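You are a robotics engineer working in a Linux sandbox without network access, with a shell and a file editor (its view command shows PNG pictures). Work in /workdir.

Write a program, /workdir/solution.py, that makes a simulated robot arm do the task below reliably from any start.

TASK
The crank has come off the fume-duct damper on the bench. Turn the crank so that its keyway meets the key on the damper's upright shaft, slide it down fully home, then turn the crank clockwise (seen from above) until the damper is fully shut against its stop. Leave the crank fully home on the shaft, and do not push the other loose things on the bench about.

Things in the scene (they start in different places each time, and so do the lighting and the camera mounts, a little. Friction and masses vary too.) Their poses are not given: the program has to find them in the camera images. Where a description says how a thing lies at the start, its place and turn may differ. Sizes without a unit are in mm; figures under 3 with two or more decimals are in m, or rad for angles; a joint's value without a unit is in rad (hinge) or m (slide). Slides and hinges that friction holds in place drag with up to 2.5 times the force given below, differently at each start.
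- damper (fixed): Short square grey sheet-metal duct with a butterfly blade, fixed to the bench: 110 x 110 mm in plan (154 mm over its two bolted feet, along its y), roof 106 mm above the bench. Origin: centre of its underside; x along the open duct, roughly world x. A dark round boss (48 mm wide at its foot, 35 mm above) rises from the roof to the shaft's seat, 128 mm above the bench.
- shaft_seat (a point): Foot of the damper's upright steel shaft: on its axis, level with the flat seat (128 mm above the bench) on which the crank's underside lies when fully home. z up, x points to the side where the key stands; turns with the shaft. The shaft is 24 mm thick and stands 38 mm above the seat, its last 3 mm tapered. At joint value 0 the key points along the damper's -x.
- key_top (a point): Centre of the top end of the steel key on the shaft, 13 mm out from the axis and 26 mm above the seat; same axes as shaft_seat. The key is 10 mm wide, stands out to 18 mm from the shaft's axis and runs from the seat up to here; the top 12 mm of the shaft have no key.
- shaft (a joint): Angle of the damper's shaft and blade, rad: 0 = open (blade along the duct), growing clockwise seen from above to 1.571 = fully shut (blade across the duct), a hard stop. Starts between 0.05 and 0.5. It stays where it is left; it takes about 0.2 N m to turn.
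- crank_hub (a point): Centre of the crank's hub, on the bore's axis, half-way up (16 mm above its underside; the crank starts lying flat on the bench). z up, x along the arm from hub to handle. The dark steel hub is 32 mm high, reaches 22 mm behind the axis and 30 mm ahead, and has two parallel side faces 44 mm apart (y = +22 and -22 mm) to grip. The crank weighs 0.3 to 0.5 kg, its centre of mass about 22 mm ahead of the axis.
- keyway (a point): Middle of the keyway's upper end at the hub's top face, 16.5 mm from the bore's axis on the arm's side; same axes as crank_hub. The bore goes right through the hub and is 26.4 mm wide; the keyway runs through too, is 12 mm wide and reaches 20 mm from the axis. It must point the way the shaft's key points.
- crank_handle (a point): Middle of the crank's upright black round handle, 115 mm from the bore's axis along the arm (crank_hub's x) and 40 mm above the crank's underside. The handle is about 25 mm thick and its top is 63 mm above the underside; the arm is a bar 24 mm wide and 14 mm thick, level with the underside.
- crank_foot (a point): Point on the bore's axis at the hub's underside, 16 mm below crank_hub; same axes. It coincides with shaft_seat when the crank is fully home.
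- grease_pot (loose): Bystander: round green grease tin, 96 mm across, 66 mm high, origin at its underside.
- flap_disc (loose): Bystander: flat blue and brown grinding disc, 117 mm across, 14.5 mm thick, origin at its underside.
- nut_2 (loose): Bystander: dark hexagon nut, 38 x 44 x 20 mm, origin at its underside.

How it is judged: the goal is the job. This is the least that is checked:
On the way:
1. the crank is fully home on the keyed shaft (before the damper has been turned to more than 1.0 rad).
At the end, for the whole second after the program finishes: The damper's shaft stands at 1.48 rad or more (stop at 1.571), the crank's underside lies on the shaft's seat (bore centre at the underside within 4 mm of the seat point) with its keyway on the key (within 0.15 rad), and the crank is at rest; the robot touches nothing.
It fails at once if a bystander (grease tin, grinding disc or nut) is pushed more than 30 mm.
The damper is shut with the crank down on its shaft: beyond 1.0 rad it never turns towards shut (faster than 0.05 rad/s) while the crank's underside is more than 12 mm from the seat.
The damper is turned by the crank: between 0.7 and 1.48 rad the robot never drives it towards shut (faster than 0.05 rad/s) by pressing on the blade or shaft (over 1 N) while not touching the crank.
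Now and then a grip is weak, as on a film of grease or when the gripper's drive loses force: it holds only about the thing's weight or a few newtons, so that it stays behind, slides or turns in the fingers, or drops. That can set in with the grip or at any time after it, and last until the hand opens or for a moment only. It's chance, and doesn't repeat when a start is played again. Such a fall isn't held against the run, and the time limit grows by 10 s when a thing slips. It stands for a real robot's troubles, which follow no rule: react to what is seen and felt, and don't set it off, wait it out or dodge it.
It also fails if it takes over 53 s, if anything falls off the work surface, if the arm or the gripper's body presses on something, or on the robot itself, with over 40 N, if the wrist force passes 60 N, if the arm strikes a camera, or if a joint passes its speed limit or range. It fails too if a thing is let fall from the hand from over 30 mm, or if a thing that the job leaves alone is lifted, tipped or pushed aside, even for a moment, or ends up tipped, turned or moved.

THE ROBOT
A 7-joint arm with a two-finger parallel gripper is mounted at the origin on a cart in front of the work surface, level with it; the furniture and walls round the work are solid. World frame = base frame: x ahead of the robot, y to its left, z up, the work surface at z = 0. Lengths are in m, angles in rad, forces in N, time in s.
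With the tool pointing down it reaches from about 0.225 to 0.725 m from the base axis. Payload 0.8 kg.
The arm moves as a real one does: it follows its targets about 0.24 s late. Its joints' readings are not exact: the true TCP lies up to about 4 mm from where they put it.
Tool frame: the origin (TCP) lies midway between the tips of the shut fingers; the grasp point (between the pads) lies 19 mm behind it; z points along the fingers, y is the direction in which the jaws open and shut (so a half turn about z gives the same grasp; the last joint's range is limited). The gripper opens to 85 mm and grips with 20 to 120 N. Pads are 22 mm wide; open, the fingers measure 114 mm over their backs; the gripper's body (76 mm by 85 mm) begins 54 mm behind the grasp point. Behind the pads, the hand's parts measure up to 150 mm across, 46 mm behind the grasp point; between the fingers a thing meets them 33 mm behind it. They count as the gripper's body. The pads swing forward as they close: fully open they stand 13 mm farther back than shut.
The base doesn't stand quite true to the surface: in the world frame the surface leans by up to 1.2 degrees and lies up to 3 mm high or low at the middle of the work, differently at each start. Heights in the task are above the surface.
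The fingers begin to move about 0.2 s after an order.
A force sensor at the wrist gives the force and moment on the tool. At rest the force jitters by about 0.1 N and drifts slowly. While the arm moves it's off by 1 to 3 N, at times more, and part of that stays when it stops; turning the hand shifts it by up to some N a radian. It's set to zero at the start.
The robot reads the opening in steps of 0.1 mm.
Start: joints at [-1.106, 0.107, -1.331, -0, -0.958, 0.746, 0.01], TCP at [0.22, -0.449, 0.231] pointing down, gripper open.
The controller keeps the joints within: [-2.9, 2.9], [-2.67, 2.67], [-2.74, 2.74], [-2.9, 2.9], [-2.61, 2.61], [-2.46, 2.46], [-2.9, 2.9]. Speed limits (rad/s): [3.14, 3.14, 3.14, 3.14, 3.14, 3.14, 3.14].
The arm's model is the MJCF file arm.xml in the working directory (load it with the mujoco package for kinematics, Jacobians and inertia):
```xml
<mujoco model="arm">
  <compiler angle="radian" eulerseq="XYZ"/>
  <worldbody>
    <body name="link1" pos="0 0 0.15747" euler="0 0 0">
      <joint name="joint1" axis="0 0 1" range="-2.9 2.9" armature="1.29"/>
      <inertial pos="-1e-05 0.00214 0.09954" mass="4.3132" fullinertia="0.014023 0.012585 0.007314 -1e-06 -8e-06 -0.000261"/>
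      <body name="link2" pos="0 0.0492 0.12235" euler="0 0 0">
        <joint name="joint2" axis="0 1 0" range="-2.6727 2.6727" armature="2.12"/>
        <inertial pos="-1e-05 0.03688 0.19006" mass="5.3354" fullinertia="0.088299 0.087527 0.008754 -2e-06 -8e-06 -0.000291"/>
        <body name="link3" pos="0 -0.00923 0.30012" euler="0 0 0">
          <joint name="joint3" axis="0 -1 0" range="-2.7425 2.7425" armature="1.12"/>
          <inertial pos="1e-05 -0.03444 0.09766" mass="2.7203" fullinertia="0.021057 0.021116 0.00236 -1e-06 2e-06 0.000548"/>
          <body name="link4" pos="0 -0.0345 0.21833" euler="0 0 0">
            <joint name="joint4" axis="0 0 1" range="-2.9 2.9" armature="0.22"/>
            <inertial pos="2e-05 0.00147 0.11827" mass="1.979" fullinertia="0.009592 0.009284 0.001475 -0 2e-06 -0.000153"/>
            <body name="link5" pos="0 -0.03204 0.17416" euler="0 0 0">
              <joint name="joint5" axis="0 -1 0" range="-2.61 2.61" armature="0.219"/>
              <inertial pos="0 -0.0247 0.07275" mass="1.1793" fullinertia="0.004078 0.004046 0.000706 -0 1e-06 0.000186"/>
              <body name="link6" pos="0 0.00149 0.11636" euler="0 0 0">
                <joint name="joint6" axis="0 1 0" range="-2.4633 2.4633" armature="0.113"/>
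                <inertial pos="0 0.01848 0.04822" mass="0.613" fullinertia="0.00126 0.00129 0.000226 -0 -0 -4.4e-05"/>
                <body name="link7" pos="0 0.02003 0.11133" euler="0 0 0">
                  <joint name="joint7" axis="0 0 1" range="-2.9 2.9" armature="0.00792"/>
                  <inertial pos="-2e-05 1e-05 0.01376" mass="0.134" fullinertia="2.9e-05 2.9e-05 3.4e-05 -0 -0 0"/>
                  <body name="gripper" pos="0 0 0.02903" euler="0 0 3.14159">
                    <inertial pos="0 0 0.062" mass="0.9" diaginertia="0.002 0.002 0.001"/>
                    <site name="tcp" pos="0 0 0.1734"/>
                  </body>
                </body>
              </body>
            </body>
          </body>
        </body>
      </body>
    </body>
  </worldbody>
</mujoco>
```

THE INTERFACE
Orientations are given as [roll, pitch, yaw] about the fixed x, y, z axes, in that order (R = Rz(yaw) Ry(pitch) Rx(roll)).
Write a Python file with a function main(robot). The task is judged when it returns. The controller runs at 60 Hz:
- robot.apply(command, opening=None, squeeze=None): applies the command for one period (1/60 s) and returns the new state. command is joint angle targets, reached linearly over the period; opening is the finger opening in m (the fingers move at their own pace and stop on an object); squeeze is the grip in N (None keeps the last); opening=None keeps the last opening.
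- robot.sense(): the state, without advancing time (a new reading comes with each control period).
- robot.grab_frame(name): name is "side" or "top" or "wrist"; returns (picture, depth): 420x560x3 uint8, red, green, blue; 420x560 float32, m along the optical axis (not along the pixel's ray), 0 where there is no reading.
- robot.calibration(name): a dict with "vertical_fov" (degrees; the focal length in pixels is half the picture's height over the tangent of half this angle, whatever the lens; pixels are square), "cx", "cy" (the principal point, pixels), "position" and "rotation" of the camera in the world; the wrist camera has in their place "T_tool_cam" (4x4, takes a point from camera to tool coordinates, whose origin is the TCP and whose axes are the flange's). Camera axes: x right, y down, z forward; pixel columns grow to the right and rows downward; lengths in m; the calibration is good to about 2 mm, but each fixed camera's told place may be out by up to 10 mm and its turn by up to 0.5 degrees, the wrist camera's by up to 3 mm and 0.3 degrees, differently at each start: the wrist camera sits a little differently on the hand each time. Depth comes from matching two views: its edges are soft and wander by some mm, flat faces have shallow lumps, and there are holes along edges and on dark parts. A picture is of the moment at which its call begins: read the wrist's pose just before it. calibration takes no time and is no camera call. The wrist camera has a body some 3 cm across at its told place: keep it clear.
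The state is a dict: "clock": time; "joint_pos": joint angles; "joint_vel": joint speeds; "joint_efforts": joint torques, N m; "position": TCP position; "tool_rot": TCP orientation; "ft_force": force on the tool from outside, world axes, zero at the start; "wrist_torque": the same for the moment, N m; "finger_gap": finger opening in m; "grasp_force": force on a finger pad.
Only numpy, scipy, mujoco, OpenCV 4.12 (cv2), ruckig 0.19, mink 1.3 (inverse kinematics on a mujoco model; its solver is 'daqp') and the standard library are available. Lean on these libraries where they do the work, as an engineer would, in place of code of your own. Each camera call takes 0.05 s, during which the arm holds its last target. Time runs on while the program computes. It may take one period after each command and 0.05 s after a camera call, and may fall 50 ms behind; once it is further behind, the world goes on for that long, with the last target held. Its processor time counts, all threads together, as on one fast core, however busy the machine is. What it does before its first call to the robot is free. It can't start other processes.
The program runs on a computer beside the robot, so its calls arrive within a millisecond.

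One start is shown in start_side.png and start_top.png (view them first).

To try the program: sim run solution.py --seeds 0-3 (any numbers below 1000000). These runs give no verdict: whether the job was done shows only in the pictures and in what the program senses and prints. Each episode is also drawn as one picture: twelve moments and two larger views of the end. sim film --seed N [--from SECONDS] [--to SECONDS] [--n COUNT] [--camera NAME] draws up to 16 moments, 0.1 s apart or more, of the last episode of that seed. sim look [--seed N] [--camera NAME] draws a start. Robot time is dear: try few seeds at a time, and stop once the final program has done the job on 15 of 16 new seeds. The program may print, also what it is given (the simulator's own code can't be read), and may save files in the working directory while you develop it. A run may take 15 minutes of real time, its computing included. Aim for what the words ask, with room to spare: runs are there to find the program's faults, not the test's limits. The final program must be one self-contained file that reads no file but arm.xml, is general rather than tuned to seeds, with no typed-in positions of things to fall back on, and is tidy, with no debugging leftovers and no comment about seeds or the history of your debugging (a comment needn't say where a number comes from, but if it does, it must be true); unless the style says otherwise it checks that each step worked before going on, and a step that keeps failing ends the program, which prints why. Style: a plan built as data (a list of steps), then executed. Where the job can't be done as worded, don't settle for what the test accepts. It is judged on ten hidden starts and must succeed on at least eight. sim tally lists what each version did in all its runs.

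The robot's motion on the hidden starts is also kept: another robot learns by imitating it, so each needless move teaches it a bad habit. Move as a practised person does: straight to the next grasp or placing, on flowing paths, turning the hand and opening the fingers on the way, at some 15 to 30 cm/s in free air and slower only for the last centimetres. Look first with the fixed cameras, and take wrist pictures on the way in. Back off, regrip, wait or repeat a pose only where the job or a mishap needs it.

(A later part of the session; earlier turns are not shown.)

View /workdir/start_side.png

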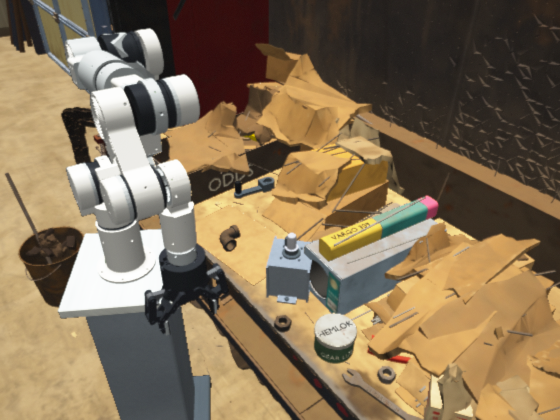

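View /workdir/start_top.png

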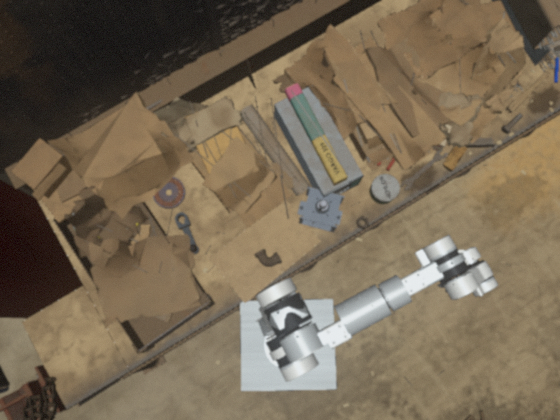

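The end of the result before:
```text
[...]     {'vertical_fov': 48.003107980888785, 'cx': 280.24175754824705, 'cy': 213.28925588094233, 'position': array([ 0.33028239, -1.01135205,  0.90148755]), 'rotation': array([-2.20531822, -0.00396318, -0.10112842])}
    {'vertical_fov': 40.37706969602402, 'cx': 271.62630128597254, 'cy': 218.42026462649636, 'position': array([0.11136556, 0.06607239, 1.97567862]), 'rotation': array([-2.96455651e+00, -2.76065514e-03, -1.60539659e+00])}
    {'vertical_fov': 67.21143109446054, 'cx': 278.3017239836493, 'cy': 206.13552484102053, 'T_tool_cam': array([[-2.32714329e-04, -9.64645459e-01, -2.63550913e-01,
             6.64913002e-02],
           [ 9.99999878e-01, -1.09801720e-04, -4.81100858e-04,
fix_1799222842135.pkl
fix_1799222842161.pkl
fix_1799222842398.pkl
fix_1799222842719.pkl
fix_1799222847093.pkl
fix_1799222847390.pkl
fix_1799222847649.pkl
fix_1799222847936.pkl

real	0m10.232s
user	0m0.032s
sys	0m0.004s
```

```bash
cd /workdir; cat > util.py <<'E'
import numpy as np, pickle, glob, cv2
from scipy.spatial.transform import Rotation as Ro
def cloud(depth,cal,T=None):
    f=210/np.tan(np.radians(cal['vertical_fov'])/2)
    v,u=np.mgrid[:420,:560]
    P=np.stack([(u-cal['cx'])/f*depth,(v-cal['cy'])/f*depth,depth],-1)
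    if T is None:
        R=Ro.from_euler('xyz',cal['rotation']).as_matrix(); p=cal['position']
    else: R=T[:3,:3];p=T[:3,3]
    return P@R.T+p
def cmap(z,lo,hi,valid=None):
    im=cv2.applyColorMap(np.clip((z-lo)/(hi-lo)*255,0,255).astype(np.uint8),cv2.COLORMAP_TURBO)
    if valid is not None: im[~valid]=0
    return im
E
cat > v1.py <<'E'
from util import *
fs=sorted(glob.glob('data/fix*'))
rows=[]
for f in fs:
    d=pickle.load(open(f,'rb'))
    im,de=d['top']; P=cloud(de,d['top_cal'])
    s=np.s_[130:310,120:420]
    a=cv2.resize(im[s][...,::-1],None,fx=2,fy=2); b=cv2.resize(cmap(P[...,2],-.02,.2,de>0)[s],None,fx=2,fy=2,interpolation=0)
    rows.append(np.hstack([a,b]))
cv2.imwrite('pics/a.png',np.vstack(rows[:4]));cv2.imwrite('pics/b.png',np.vstack(rows[4:]))
rows=[]
for f in fs[:3]:
    d=pickle.load(open(f,'rb'))
    im,de=d['side']; P=cloud(de,d['side_cal'])
    s=np.s_[150:330,180:380]
    a=cv2.resize(im[s][...,::-1],None,fx=3,fy=3); b=cv2.resize(cmap(P[...,2],-.02,.2,de>0)[s],None,fx=3,fy=3,interpolation=0)
    rows.append(np.hstack([a,b]))
cv2.imwrite('pics/c.png',np.vstack(rows))
im,de=d['wrist']; cv2.imwrite('pics/d.png',np.hstack([im[...,::-1],cmap(de,0,1,de>0)]))
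E
python v1.py
```

View /workdir/pics/a.png

View /workdir/pics/b.png

View /workdir/pics/c.png

View /workdir/pics/d.png

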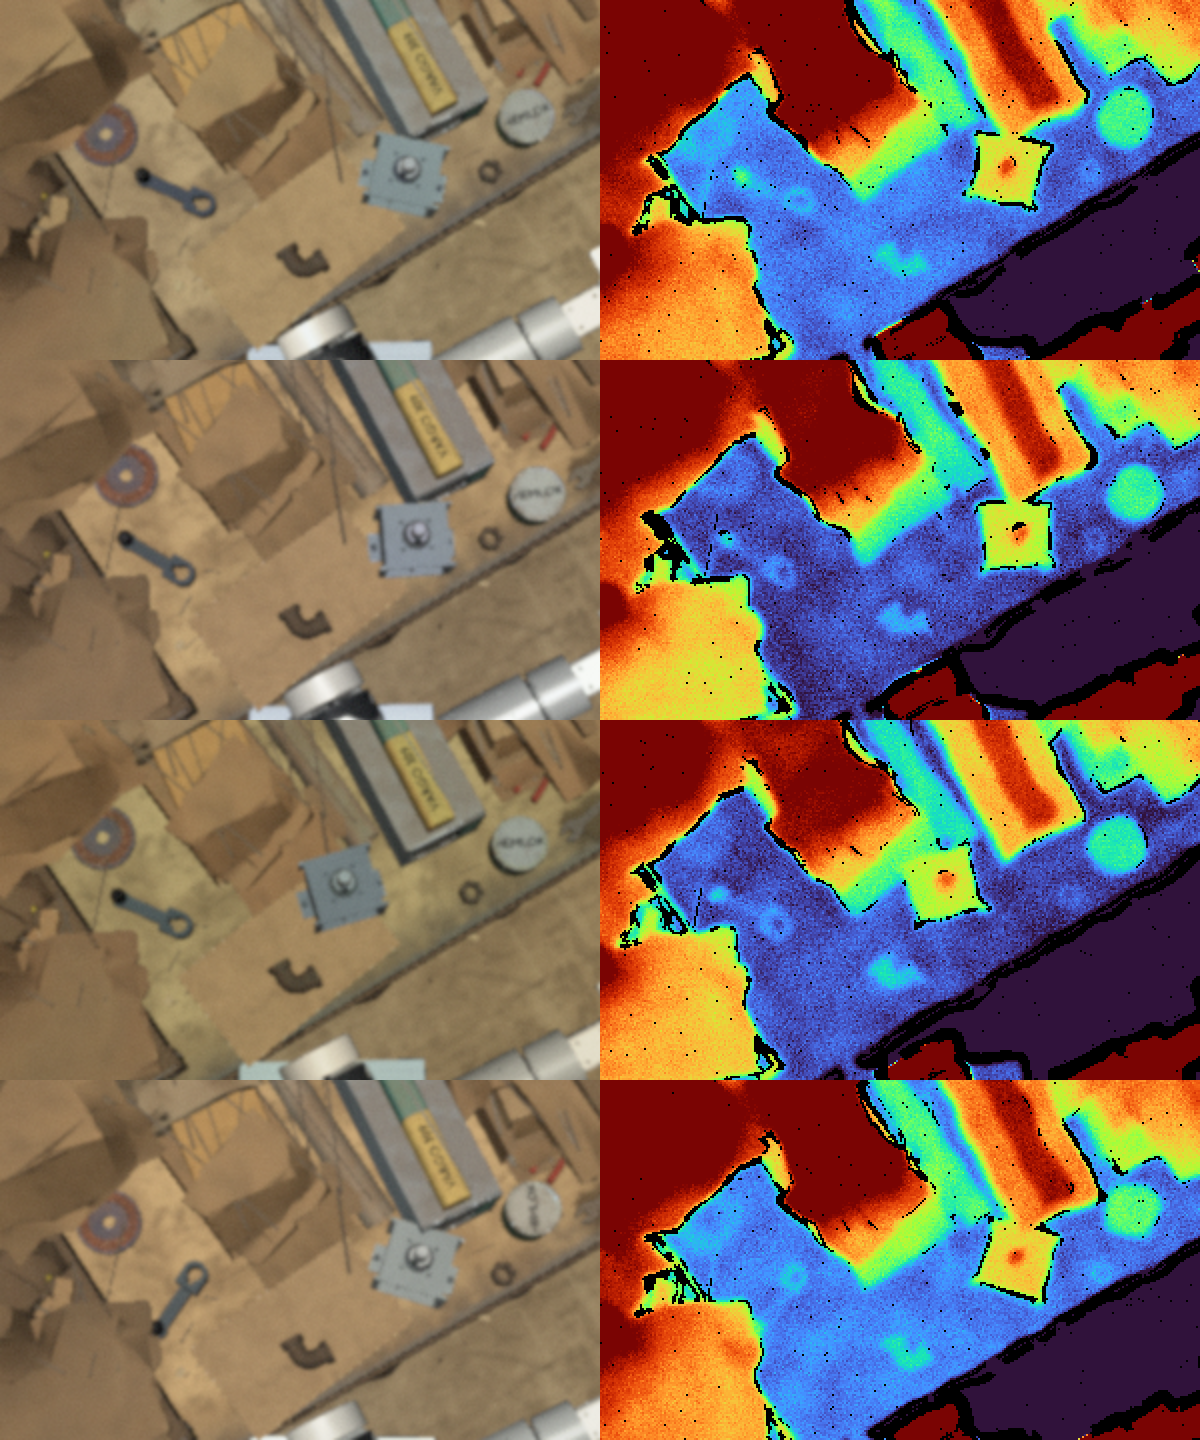

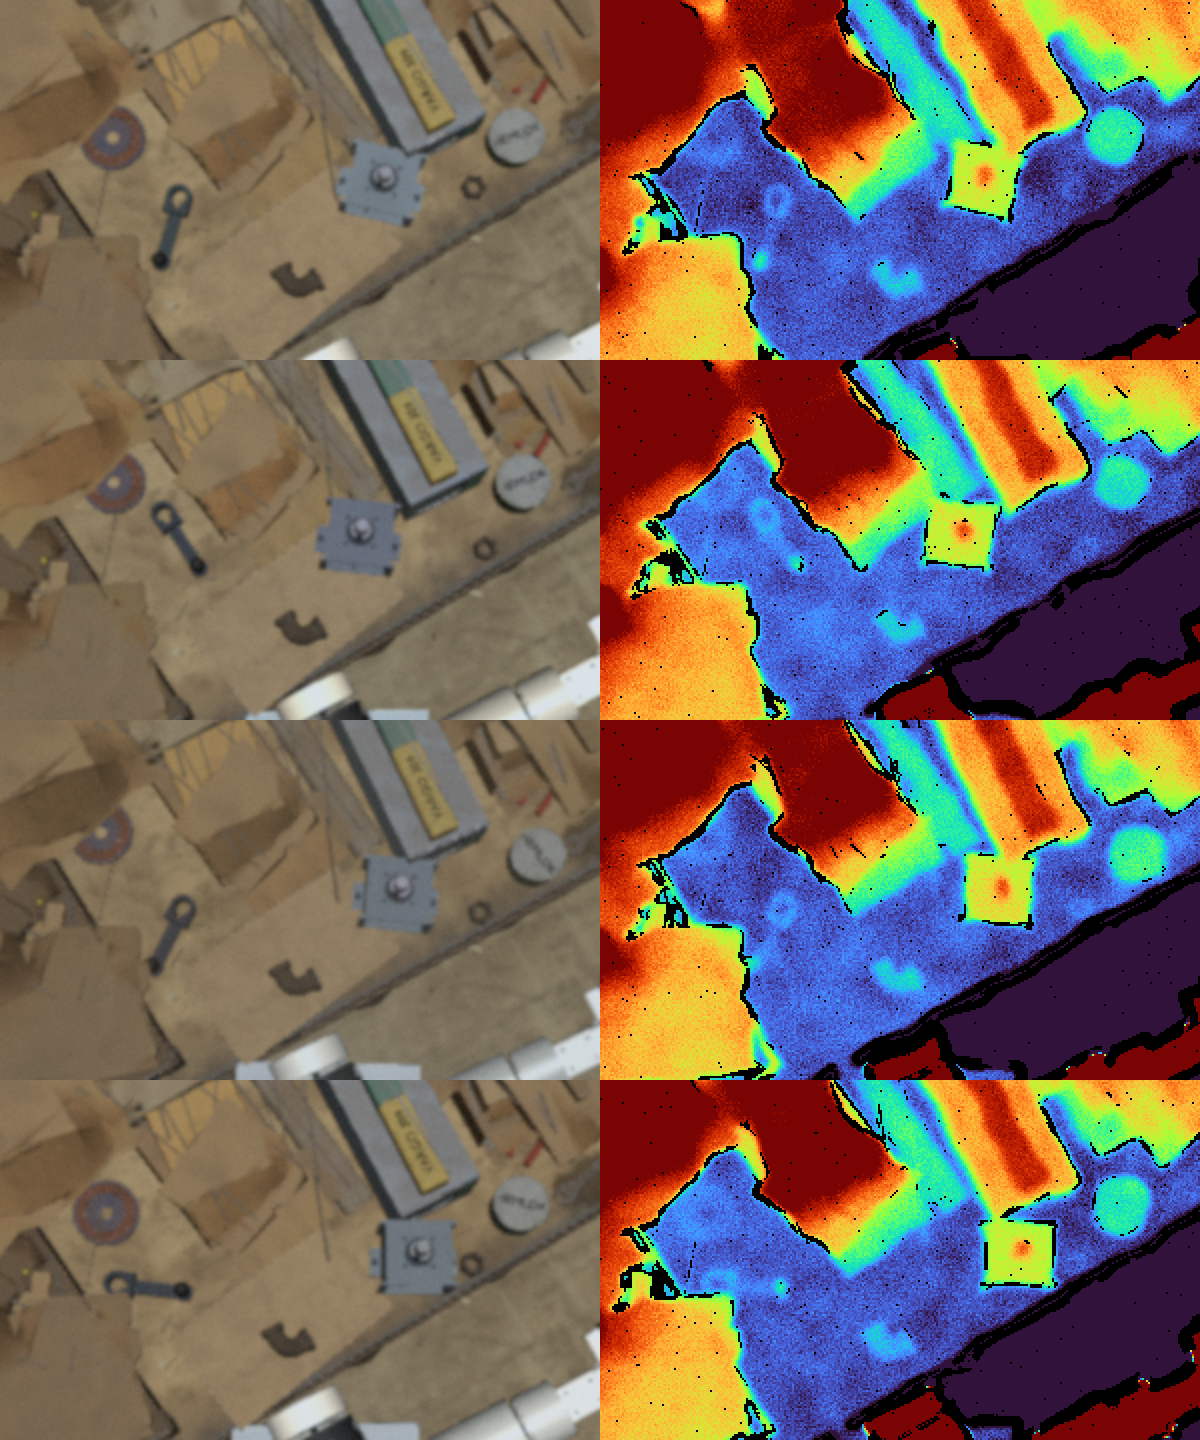

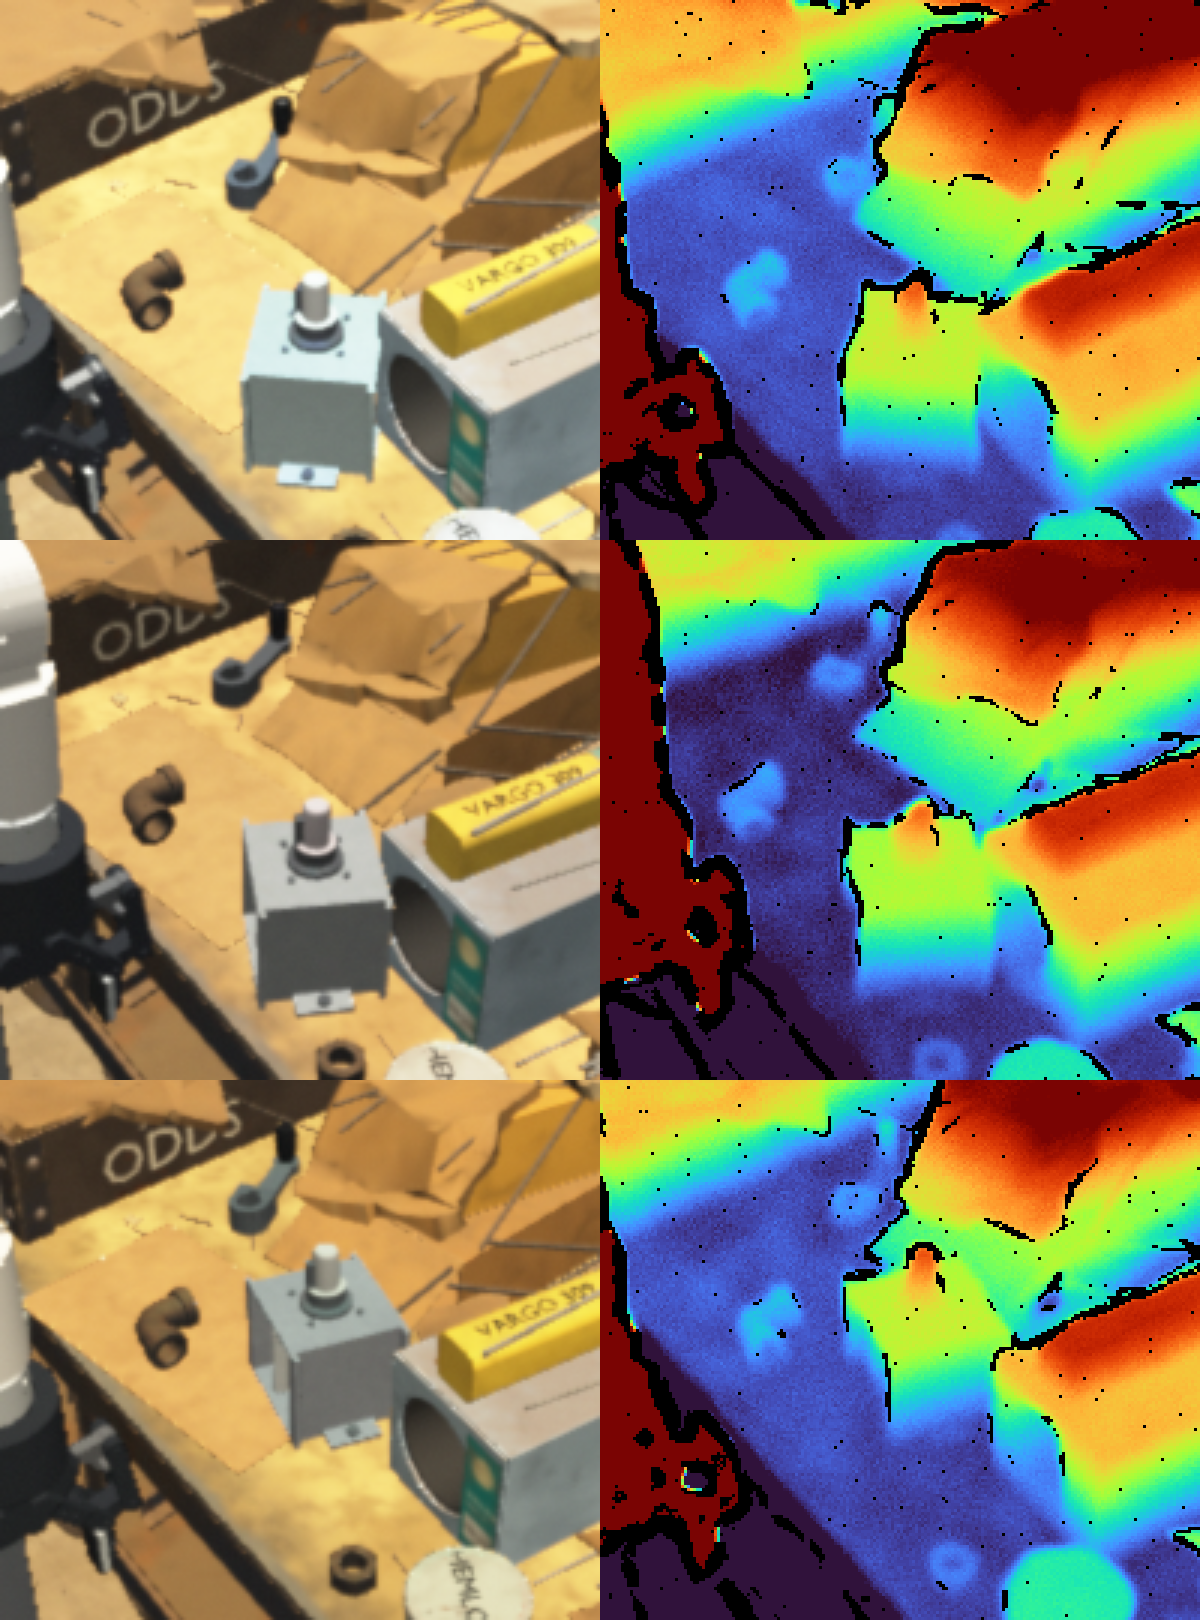

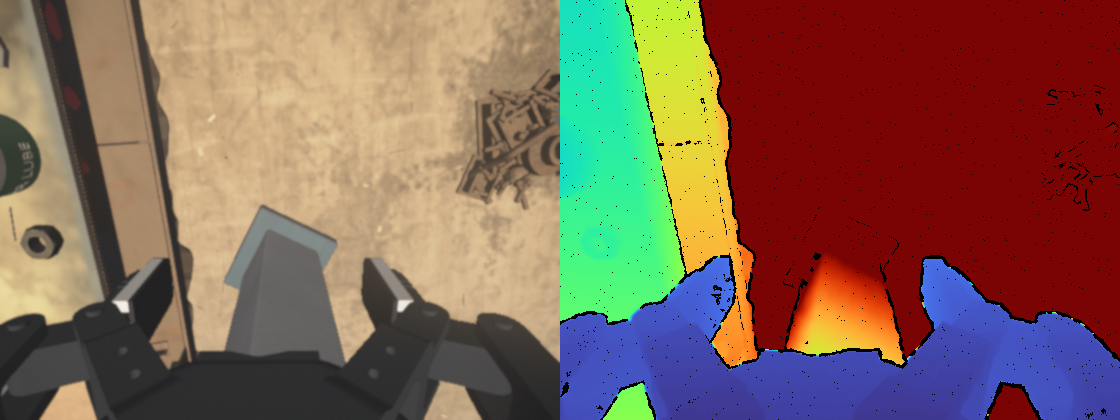

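```bash
cd /workdir; cat > v2.py <<'E'
from util import *
fs=sorted(glob.glob('data/fix*'))
def hm(P,im,res=.004):
    i=((0.85-P[:,0])/res).astype(int); j=((0.75-P[:,1])/res).astype(int)
    H=np.full((int(.95/res),int(1.3/res)),-1.);C=np.zeros(H.shape+(3,),np.uint8)
    ok=(i>=0)&(j>=0)&(i<H.shape[0])&(j<H.shape[1])
    o=np.argsort(P[ok,2]); H[i[ok][o],j[ok][o]]=P[ok,2][o]; C[i[ok][o],j[ok][o]]=im[ok][o]
    return H,C
out=[]
for f in (fs[7],fs[1]):
    d=pickle.load(open(f,'rb'))
    Ps=[];Is=[]
    for n in ['top','side']:
        im,de=d[n]; Ps.append(cloud(de,d[n+'_cal'])[de>0]); Is.append(im[de>0])
    H,C=hm(np.vstack(Ps),np.vstack(Is))
    a=cv2.resize(cmap(H,-.02,.38,H>-1),None,fx=3,fy=3,interpolation=0)
    for x in np.arange(0,.85,.1):
        r=int((0.85-x)/.004*3); cv2.line(a,(0,r),(2000,r),(255,255,255),1); cv2.putText(a,'%.1f'%x,(0,r),0,.5,(255,255,255))
    for y in np.arange(-.5,.75,.1):
        r=int((0.75-y)/.004*3); cv2.line(a,(r,0),(r,2000),(255,255,255),1); cv2.putText(a,'%.1f'%y,(r,12),0,.5,(255,255,255))
    out.append(a)
    for x,y in [(.2,.4),(.25,.3),(.1,.3),(.2,.45),(.5,.2),(.45,.15),(.55,.25),(.55,-.08),(.6,-.05),(.4,.1)]:
        print(x,y,H[int((.85-x)/.004),int((.75-y)/.004)].round(3),end='|')
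cv2.imwrite('pics/a.png',np.vstack(out))
E
python v2.py
```

View /workdir/pics/a.png

```text
0.2 0.4 0.121|0.25 0.3 0.009|0.1 0.3 -0.002|0.2 0.45 0.13|0.5 0.2 0.215|0.45 0.15 0.132|0.55 0.25 -1.0|0.55 -0.08 0.03|0.6 -0.05 0.035|0.4 0.1 0.001|0.2 0.4 0.113|0.25 0.3 0.128|0.1 0.3 0.053|0.2 0.45 -1.0|0.5 0.2 0.194|0.45 0.15 0.126|0.55 0.25 0.124|0.55 -0.08 0.052|0.6 -0.05 0.057|0.4 0.1 0.038|
```

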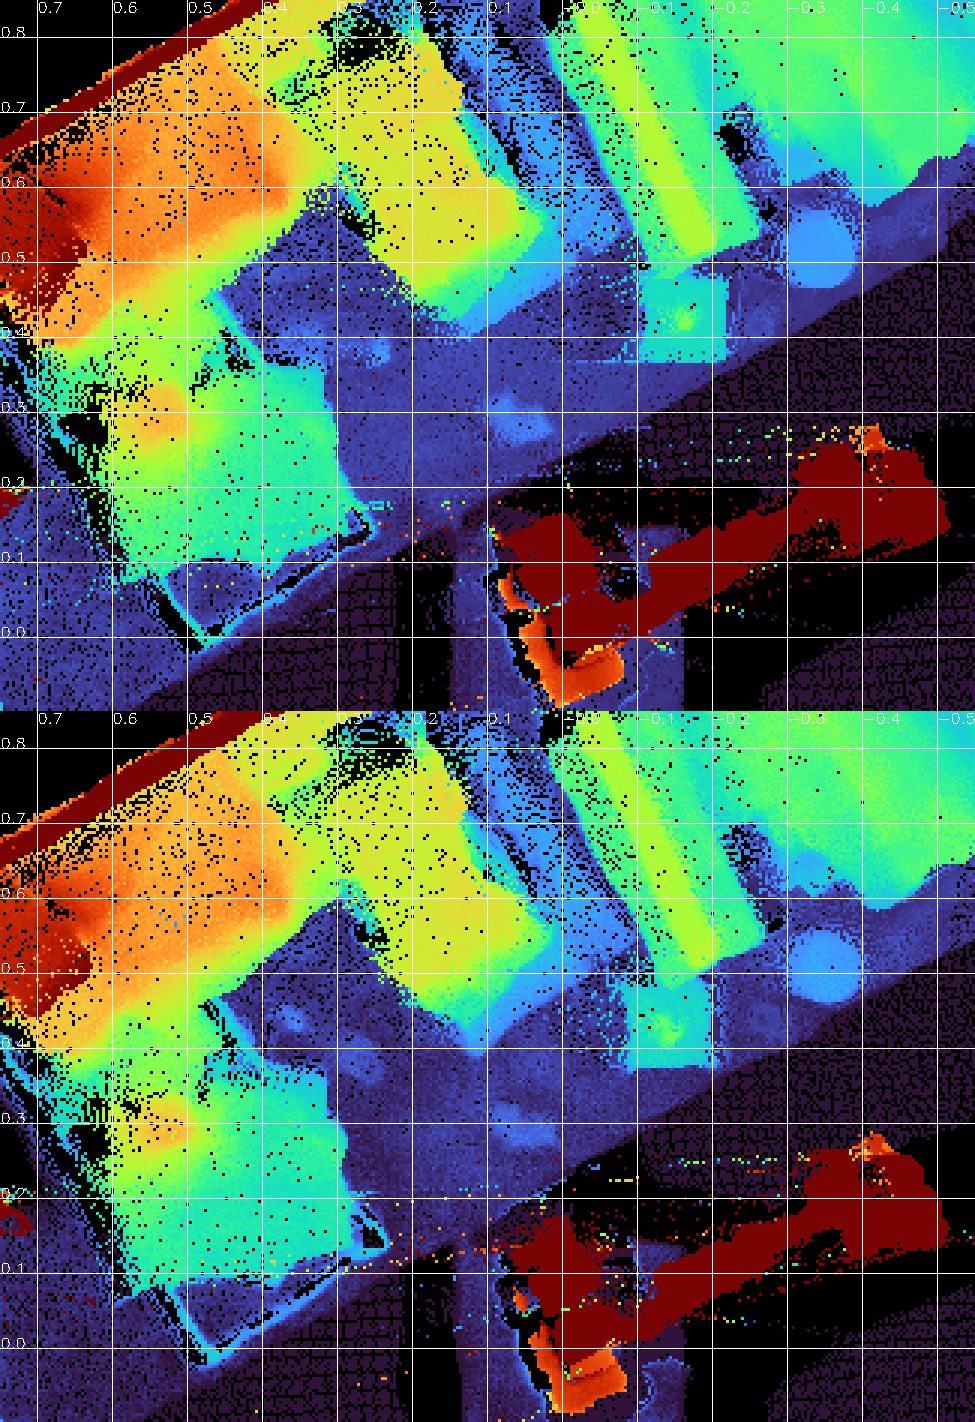

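```bash
cd /workdir; for s in $(seq 10 49); do sim look --seed $s --camera top >/dev/null; done; ls pics | head -50; python - <<'E'
import cv2,numpy as np,glob
fs=[glob.glob('pics/look_%d*'%s)[0] for s in range(10,50)]
ims=[cv2.resize(cv2.imread(f)[150:290,130:390],None,fx=1.4,fy=1.4) for f in fs]
cv2.imwrite('pics/a.png',np.vstack([np.hstack(ims[i:i+5]) for i in range(0,40,5)]))
E
```

View /workdir/pics/a.png

```text
a.png
b.png
c.png
d.png
look_1.png
look_10.png
look_11.png
look_12.png
look_13.png
look_14.png
look_15.png
look_16.png
look_17.png
look_18.png
look_19.png
look_2.png
look_20.png
look_21.png
look_22.png
look_23.png
look_24.png
look_25.png
look_26.png
look_27.png
look_28.png
look_29.png
look_3.png
look_30.png
look_31.png
look_32.png
look_33.png
look_34.png
look_35.png
look_36.png
look_37.png
look_38.png
look_39.png
look_4.png
look_40.png
look_41.png
look_42.png
look_43.png
look_5.png
look_6.png
look_7.png
look_8.png
look_9.png
Traceback (most recent call last):
  File "<stdin>", line 2, in <module>
IndexError: list index out of range
```

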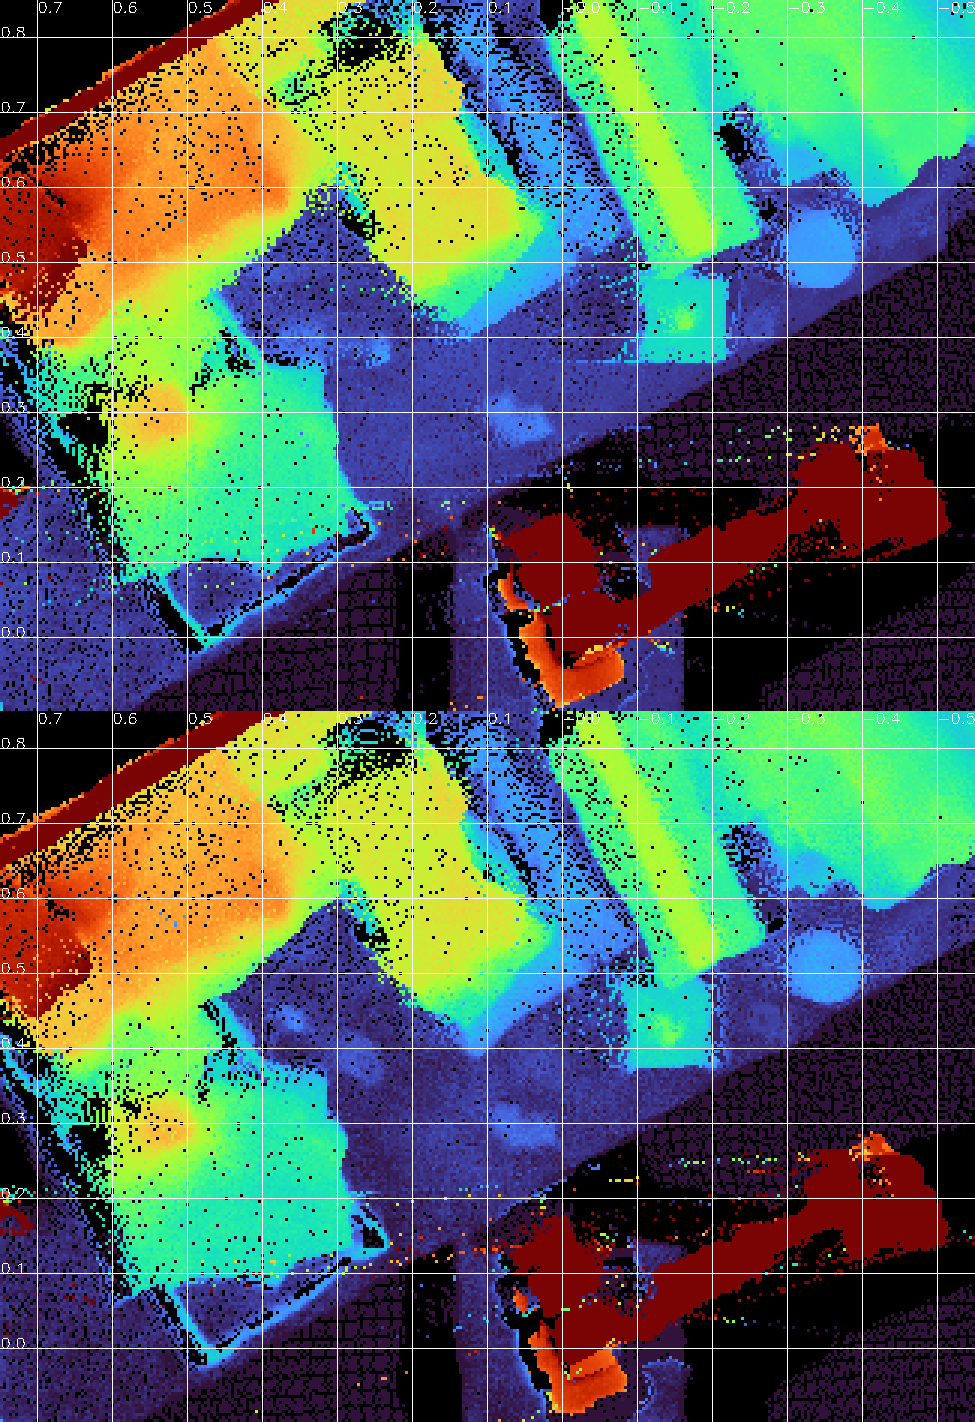

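```bash
cd /workdir; python - <<'E'
import cv2,numpy as np,glob
fs=['pics/look_%d.png'%s for s in range(4,44)]
ims=[cv2.resize(cv2.imread(f)[150:290,130:390],None,fx=1.4,fy=1.4) for f in fs]
cv2.imwrite('pics/a.png',np.vstack([np.hstack(ims[i:i+5]) for i in range(0,40,5)]))
E
```

View /workdir/pics/a.png

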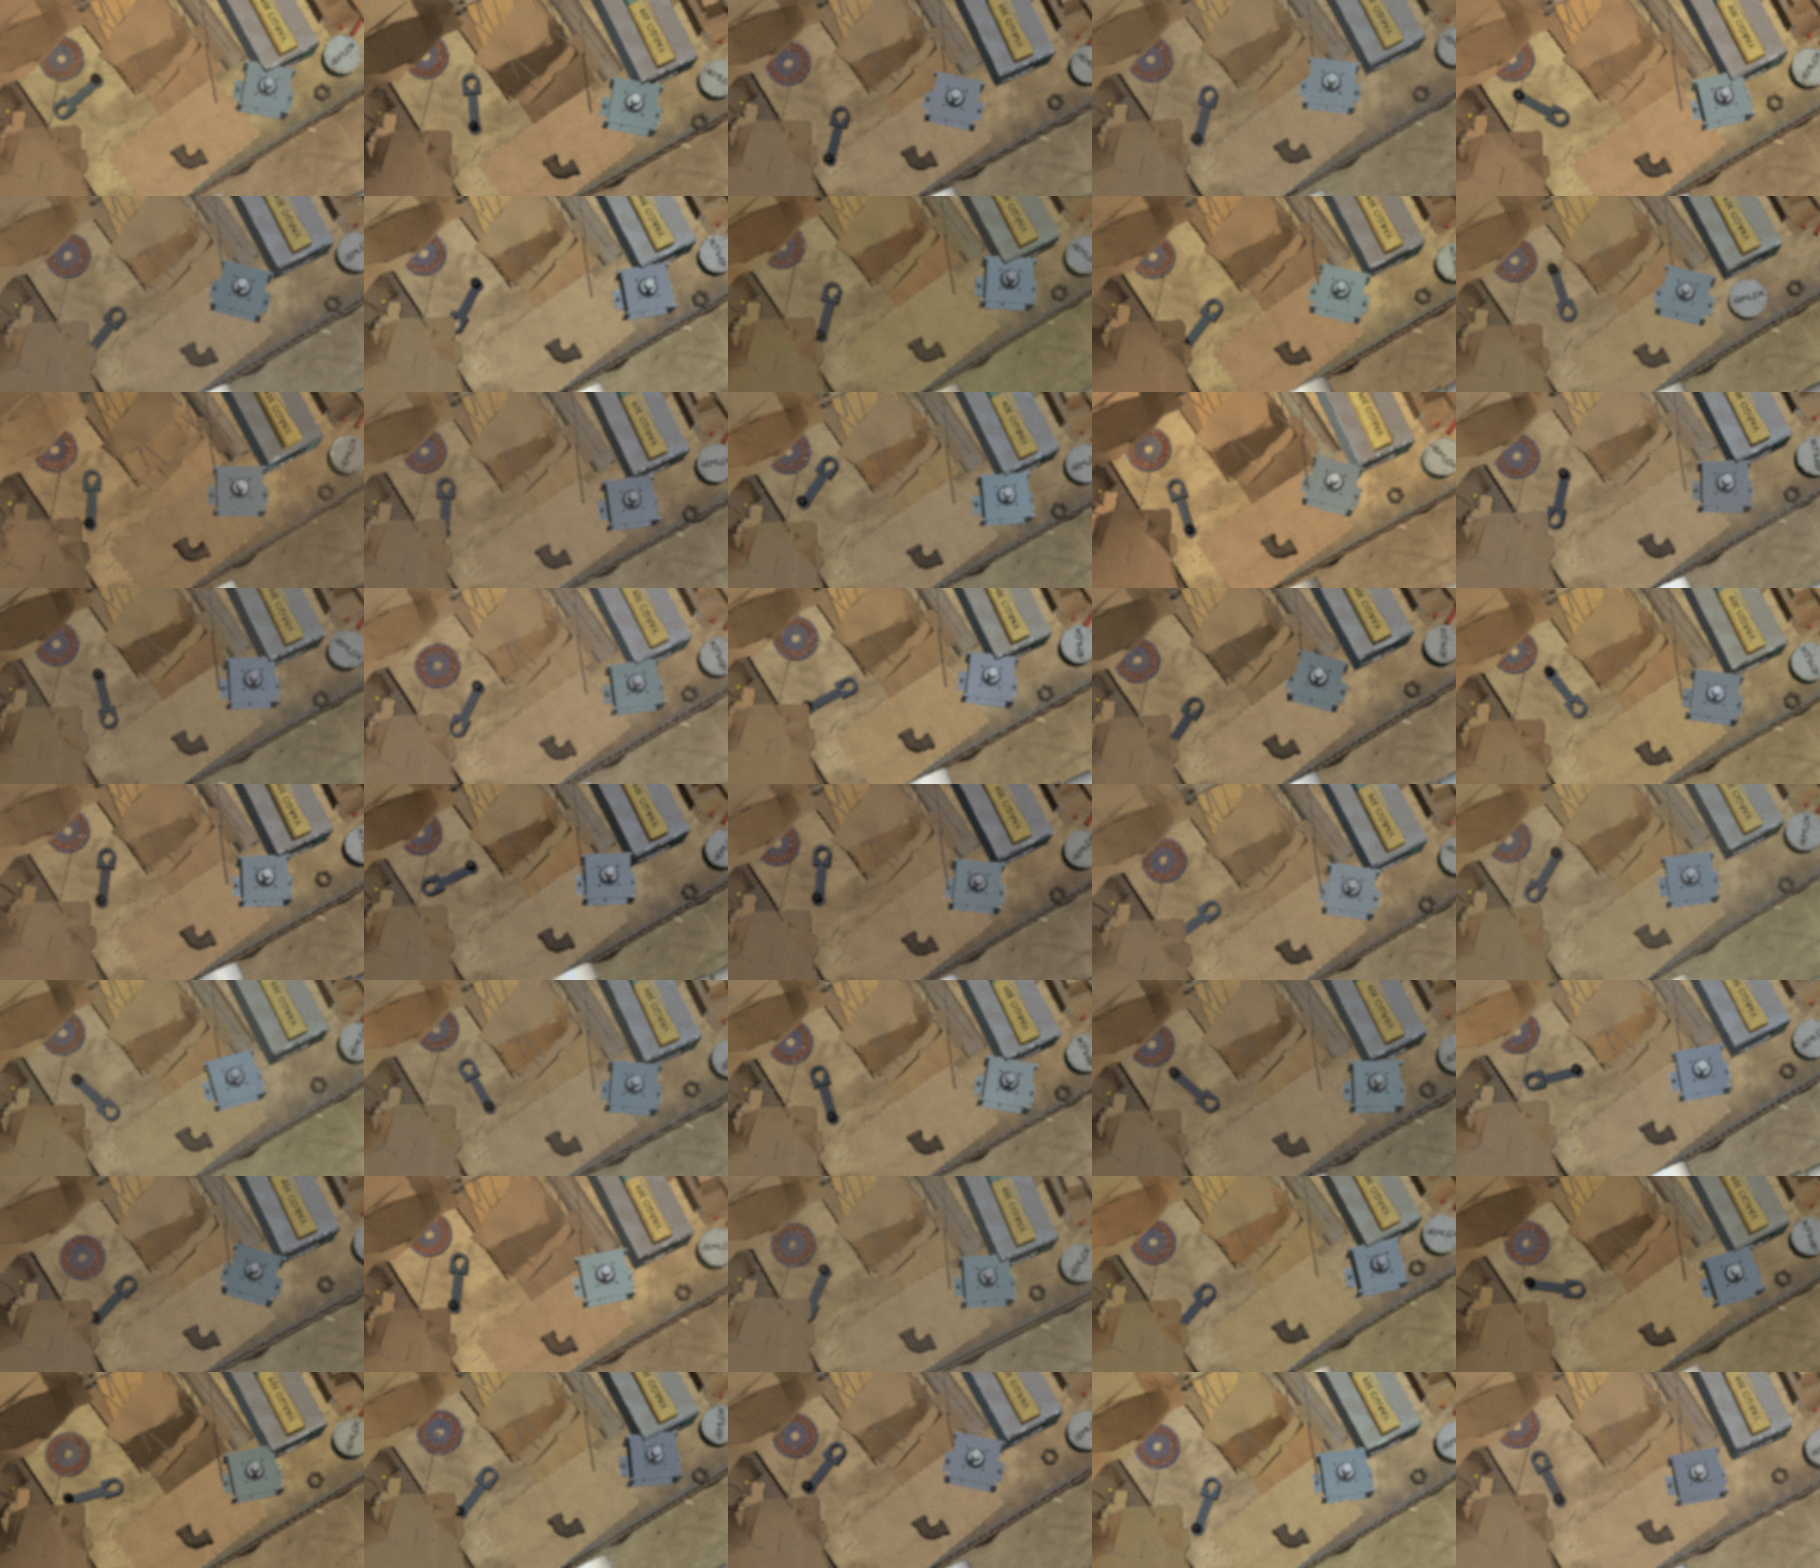

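```bash
cd /workdir; cat > coarse.py <<'E'
import numpy as np, cv2
from scipy.spatial.transform import Rotation
ROOF=.106
class Shot:
    def __init__(s,rgb,depth,cal,T):
        s.rgb,s.depth,s.R,s.p=rgb,depth,T[:3,:3],T[:3,3]
        s.f=rgb.shape[0]/2/np.tan(np.radians(cal['vertical_fov'])/2); s.c=np.array([cal['cx'],cal['cy']])
    def project(s,P):
        q=(P-s.p)@s.R
        return s.f*q[...,:2]/q[...,2:]+s.c
    def cloud(s):
        v,u=np.mgrid[:s.depth.shape[0],:s.depth.shape[1]]
        d=np.where(s.depth>0,s.depth,np.nan)
        return np.stack([(u-s.c[0])/s.f*d,(v-s.c[1])/s.f*d,d],-1)@s.R.T+s.p
    def sample(s,img,P,interp=cv2.INTER_LINEAR):
        uv=s.project(P).astype(np.float32)
        return cv2.remap(img,uv[...,0],uv[...,1],interp,borderValue=np.nan)
def fixed(frame,cal):
    T=np.eye(4);T[:3,:3]=Rotation.from_euler('xyz',cal['rotation']).as_matrix();T[:3,3]=cal['position']
    return Shot(*frame,cal,T)
def bench(P):
    P=P[::3,::3].reshape(-1,3); r=np.hypot(P[:,0],P[:,1])
    P=P[(r>.25)&(r<.75)&(abs(P[:,2])<.04)]
    A=np.c_[P[:,:2],np.ones(len(P))]; w=np.array([0,0,np.median(P[:,2])])
    for tol in (.015,.01,.007,.007):
        k=abs(A@w-P[:,2])<tol; w=np.linalg.lstsq(A[k],P[k,2],rcond=None)[0]
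    return w
def grid(c,half,res,z):
    x=c[0]+np.arange(-half[0],half[0],res); y=c[1]+np.arange(-half[1],half[1],res)
    X,Y=np.meshgrid(x,y,indexing='ij'); return np.stack([X,Y,np.full_like(X,z)],-1)
def match(maps,tmpl,radius,res,angles):
    n=int(radius/res); X,Y=np.mgrid[-n:n+1,-n:n+1]*res; best=(-9,)
    maps=[np.nan_to_num(m).astype(np.float32) for m in maps]
    out=[]
    for a in angles:
        x=X*np.cos(a)+Y*np.sin(a); y=Y*np.cos(a)-X*np.sin(a)
        S=sum(cv2.filter2D(m,-1,t.astype(np.float32),borderType=cv2.BORDER_CONSTANT) for m,t in zip(maps,tmpl(x,y)))
        ij=np.unravel_index(S.argmax(),S.shape); out.append((S[ij],ij,a))
    return sorted(out,key=lambda o:-o[0])
def unit(m): return m/m.sum()
def damper_t(x,y):
    r=np.hypot(x,y); b=np.maximum(abs(x),abs(y))
    return unit((b<.052)&(r>.026))-unit((b>.06)&(b<.075)), .5*unit(r<.012)
def crank_t(x,y):
    x=x+.05
    hub=np.hypot(x-np.clip(x,0,.008),y)-.022; bar=np.hypot(x-np.clip(x,.02,.115),y)-.012
    d=np.minimum(hub,bar); bore=np.hypot(x,y)<.012
    grip=np.hypot(x-.115,y)<.012
    return unit((d<0)&~bore)-unit((d>.004)&(d<.016))*.8-.1*unit(np.hypot(x,y)<.009), .25*(unit(grip)-unit((hub<0)&~bore))
def survey(sh):
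    P=sh.cloud(); w=bench(P); h=(P[...,2]-P[...,:2]@w[:2]-w[2]).astype(np.float32)
    res=.004
    G=grid((.42,0),(.33,.7),res,ROOF+w@[.45,0,1]); H=sh.sample(h,G)
    o=match([abs(H-ROOF)<.012,(H>.125)&(H<.18)],damper_t,.11,res,np.radians(np.arange(-45,45,6)))
    dam=(o[0][0],G[o[0][1]],o[0][2])
    G=grid((.42,0),(.33,.7),res,.02+w@[.45,0,1]); H=sh.sample(h,G); C=sh.sample(sh.rgb.astype(np.float32),G)
    low=~(H>.075)&~(H<-.03)
    ratio=(C[...,2]+1)/(C[...,0]+1); b0=np.nanmedian(ratio[abs(H)<.007]); L=C.sum(-1); L0=np.nanmedian(L[abs(H)<.007])
    steel=np.clip((ratio/b0-1.15)/.5,0,1)*np.clip((1.1-L/L0)/.25,0,1)
    black=np.clip((.5-L/L0)/.2,0,1)
    o=match([np.where(low,steel,.2),black*low],crank_t,.1,res,np.radians(np.arange(0,360,10)))
    s,ij,a=o[0]; alt=next(q for q in o if abs((q[2]-a+np.pi)%(2*np.pi)-np.pi)>.8)
    return w,dam,(s,G[ij]-.05*np.array([np.cos(a),np.sin(a),0]),a,alt[0]),np.where(low,steel,.2),black*low
if __name__=='__main__':
    import pickle,glob,time
    ims=[]
    for f in sorted(glob.glob('data/fix*')):
        d=pickle.load(open(f,'rb')); sh=fixed(d['top'],d['top_cal']); t=time.process_time()
        w,dam,cr,st,bl=survey(sh); print(w.round(4),dam,cr,time.process_time()-t)
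        ims.append(np.hstack([st,bl])[::-1,::-1])
    cv2.imwrite('pics/a.png',np.nan_to_num(np.vstack(ims))*255)
E
python coarse.py
```

View /workdir/pics/a.png

```text
[0.0089 0.0149 0.0073] (np.float32(1.1651275), array([ 0.442     , -0.116     ,  0.11733542]), np.float64(-0.2617993877991494)) (np.float32(0.9358218), array([0.405     , 0.24069873, 0.03133542]), np.float64(1.0471975511965976), np.float32(0.4476308)) 0.43542404999999995
[ 0.0223 -0.0004 -0.0105] (np.float32(1.1871191), array([ 0.422     , -0.14      ,  0.10558015]), np.float64(-0.05235987755982989)) (np.float32(0.9588152), array([0.381     , 0.26469873, 0.01958015]), np.float64(1.0471975511965976), np.float32(0.48627234)) 0.31926321700000004
[-0.007   0.0072  0.0007] (np.float32(1.2294776), array([ 0.43      , -0.008     ,  0.10354696]), np.float64(0.2617993877991494)) (np.float32(0.9044436), array([0.373     , 0.27669873, 0.01754696]), np.float64(1.0471975511965976), np.float32(0.46062803)) 0.31784754800000004
[-0.001   0.0102  0.0149] (np.float32(1.2422452), array([ 0.442     , -0.12      ,  0.12041789]), np.float64(-0.2617993877991494)) (np.float32(0.8858556), array([0.43330127, 0.255     , 0.03441789]), np.float64(2.6179938779914944), np.float32(0.45984054)) 0.3125548600000001
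[-0.0028  0.0008  0.0001] (np.float32(1.314373), array([ 0.442     , -0.08      ,  0.10482473]), np.float64(-0.2617993877991494)) (np.float32(0.84170663), array([0.43298463, 0.26289899, 0.01882473]), np.float64(2.792526803190927), np.float32(0.44120985)) 0.2913964980000001
[0.0073 0.0157 0.001 ] (np.float32(1.0882298), array([ 0.446     , -0.048     ,  0.11026122]), np.float64(-0.15707963267948966)) (np.float32(0.78722996), array([0.50130127, 0.297     , 0.02426122]), np.float64(3.6651914291880923), np.float32(0.41801322)) 0.3026055329999999
[-0.0096 -0.0029  0.0073] (np.float32(1.3193204), array([ 0.442     , -0.12      ,  0.10902375]), np.float64(-0.15707963267948966)) (np.float32(0.53605103), array([0.41298463, 0.25889899, 0.02302375]), np.float64(2.792526803190927), np.float32(0.2967113)) 0.29658654600000034
[ 0.0177  0.0118 -0.0072] (np.float32(1.2391534), array([ 0.43      , -0.164     ,  0.10675543]), np.float64(-0.05235987755982989)) (np.float32(0.8465798), array([0.39868241, 0.35324039, 0.02075543]), np.float64(4.537856055185257), np.float32(0.50393265)) 0.3074547110000001
[ WARN:0@2.725] global loadsave.cpp:1063 imwrite_ Unsupported depth image for selected encoder is fallbacked to CV_8U.
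```

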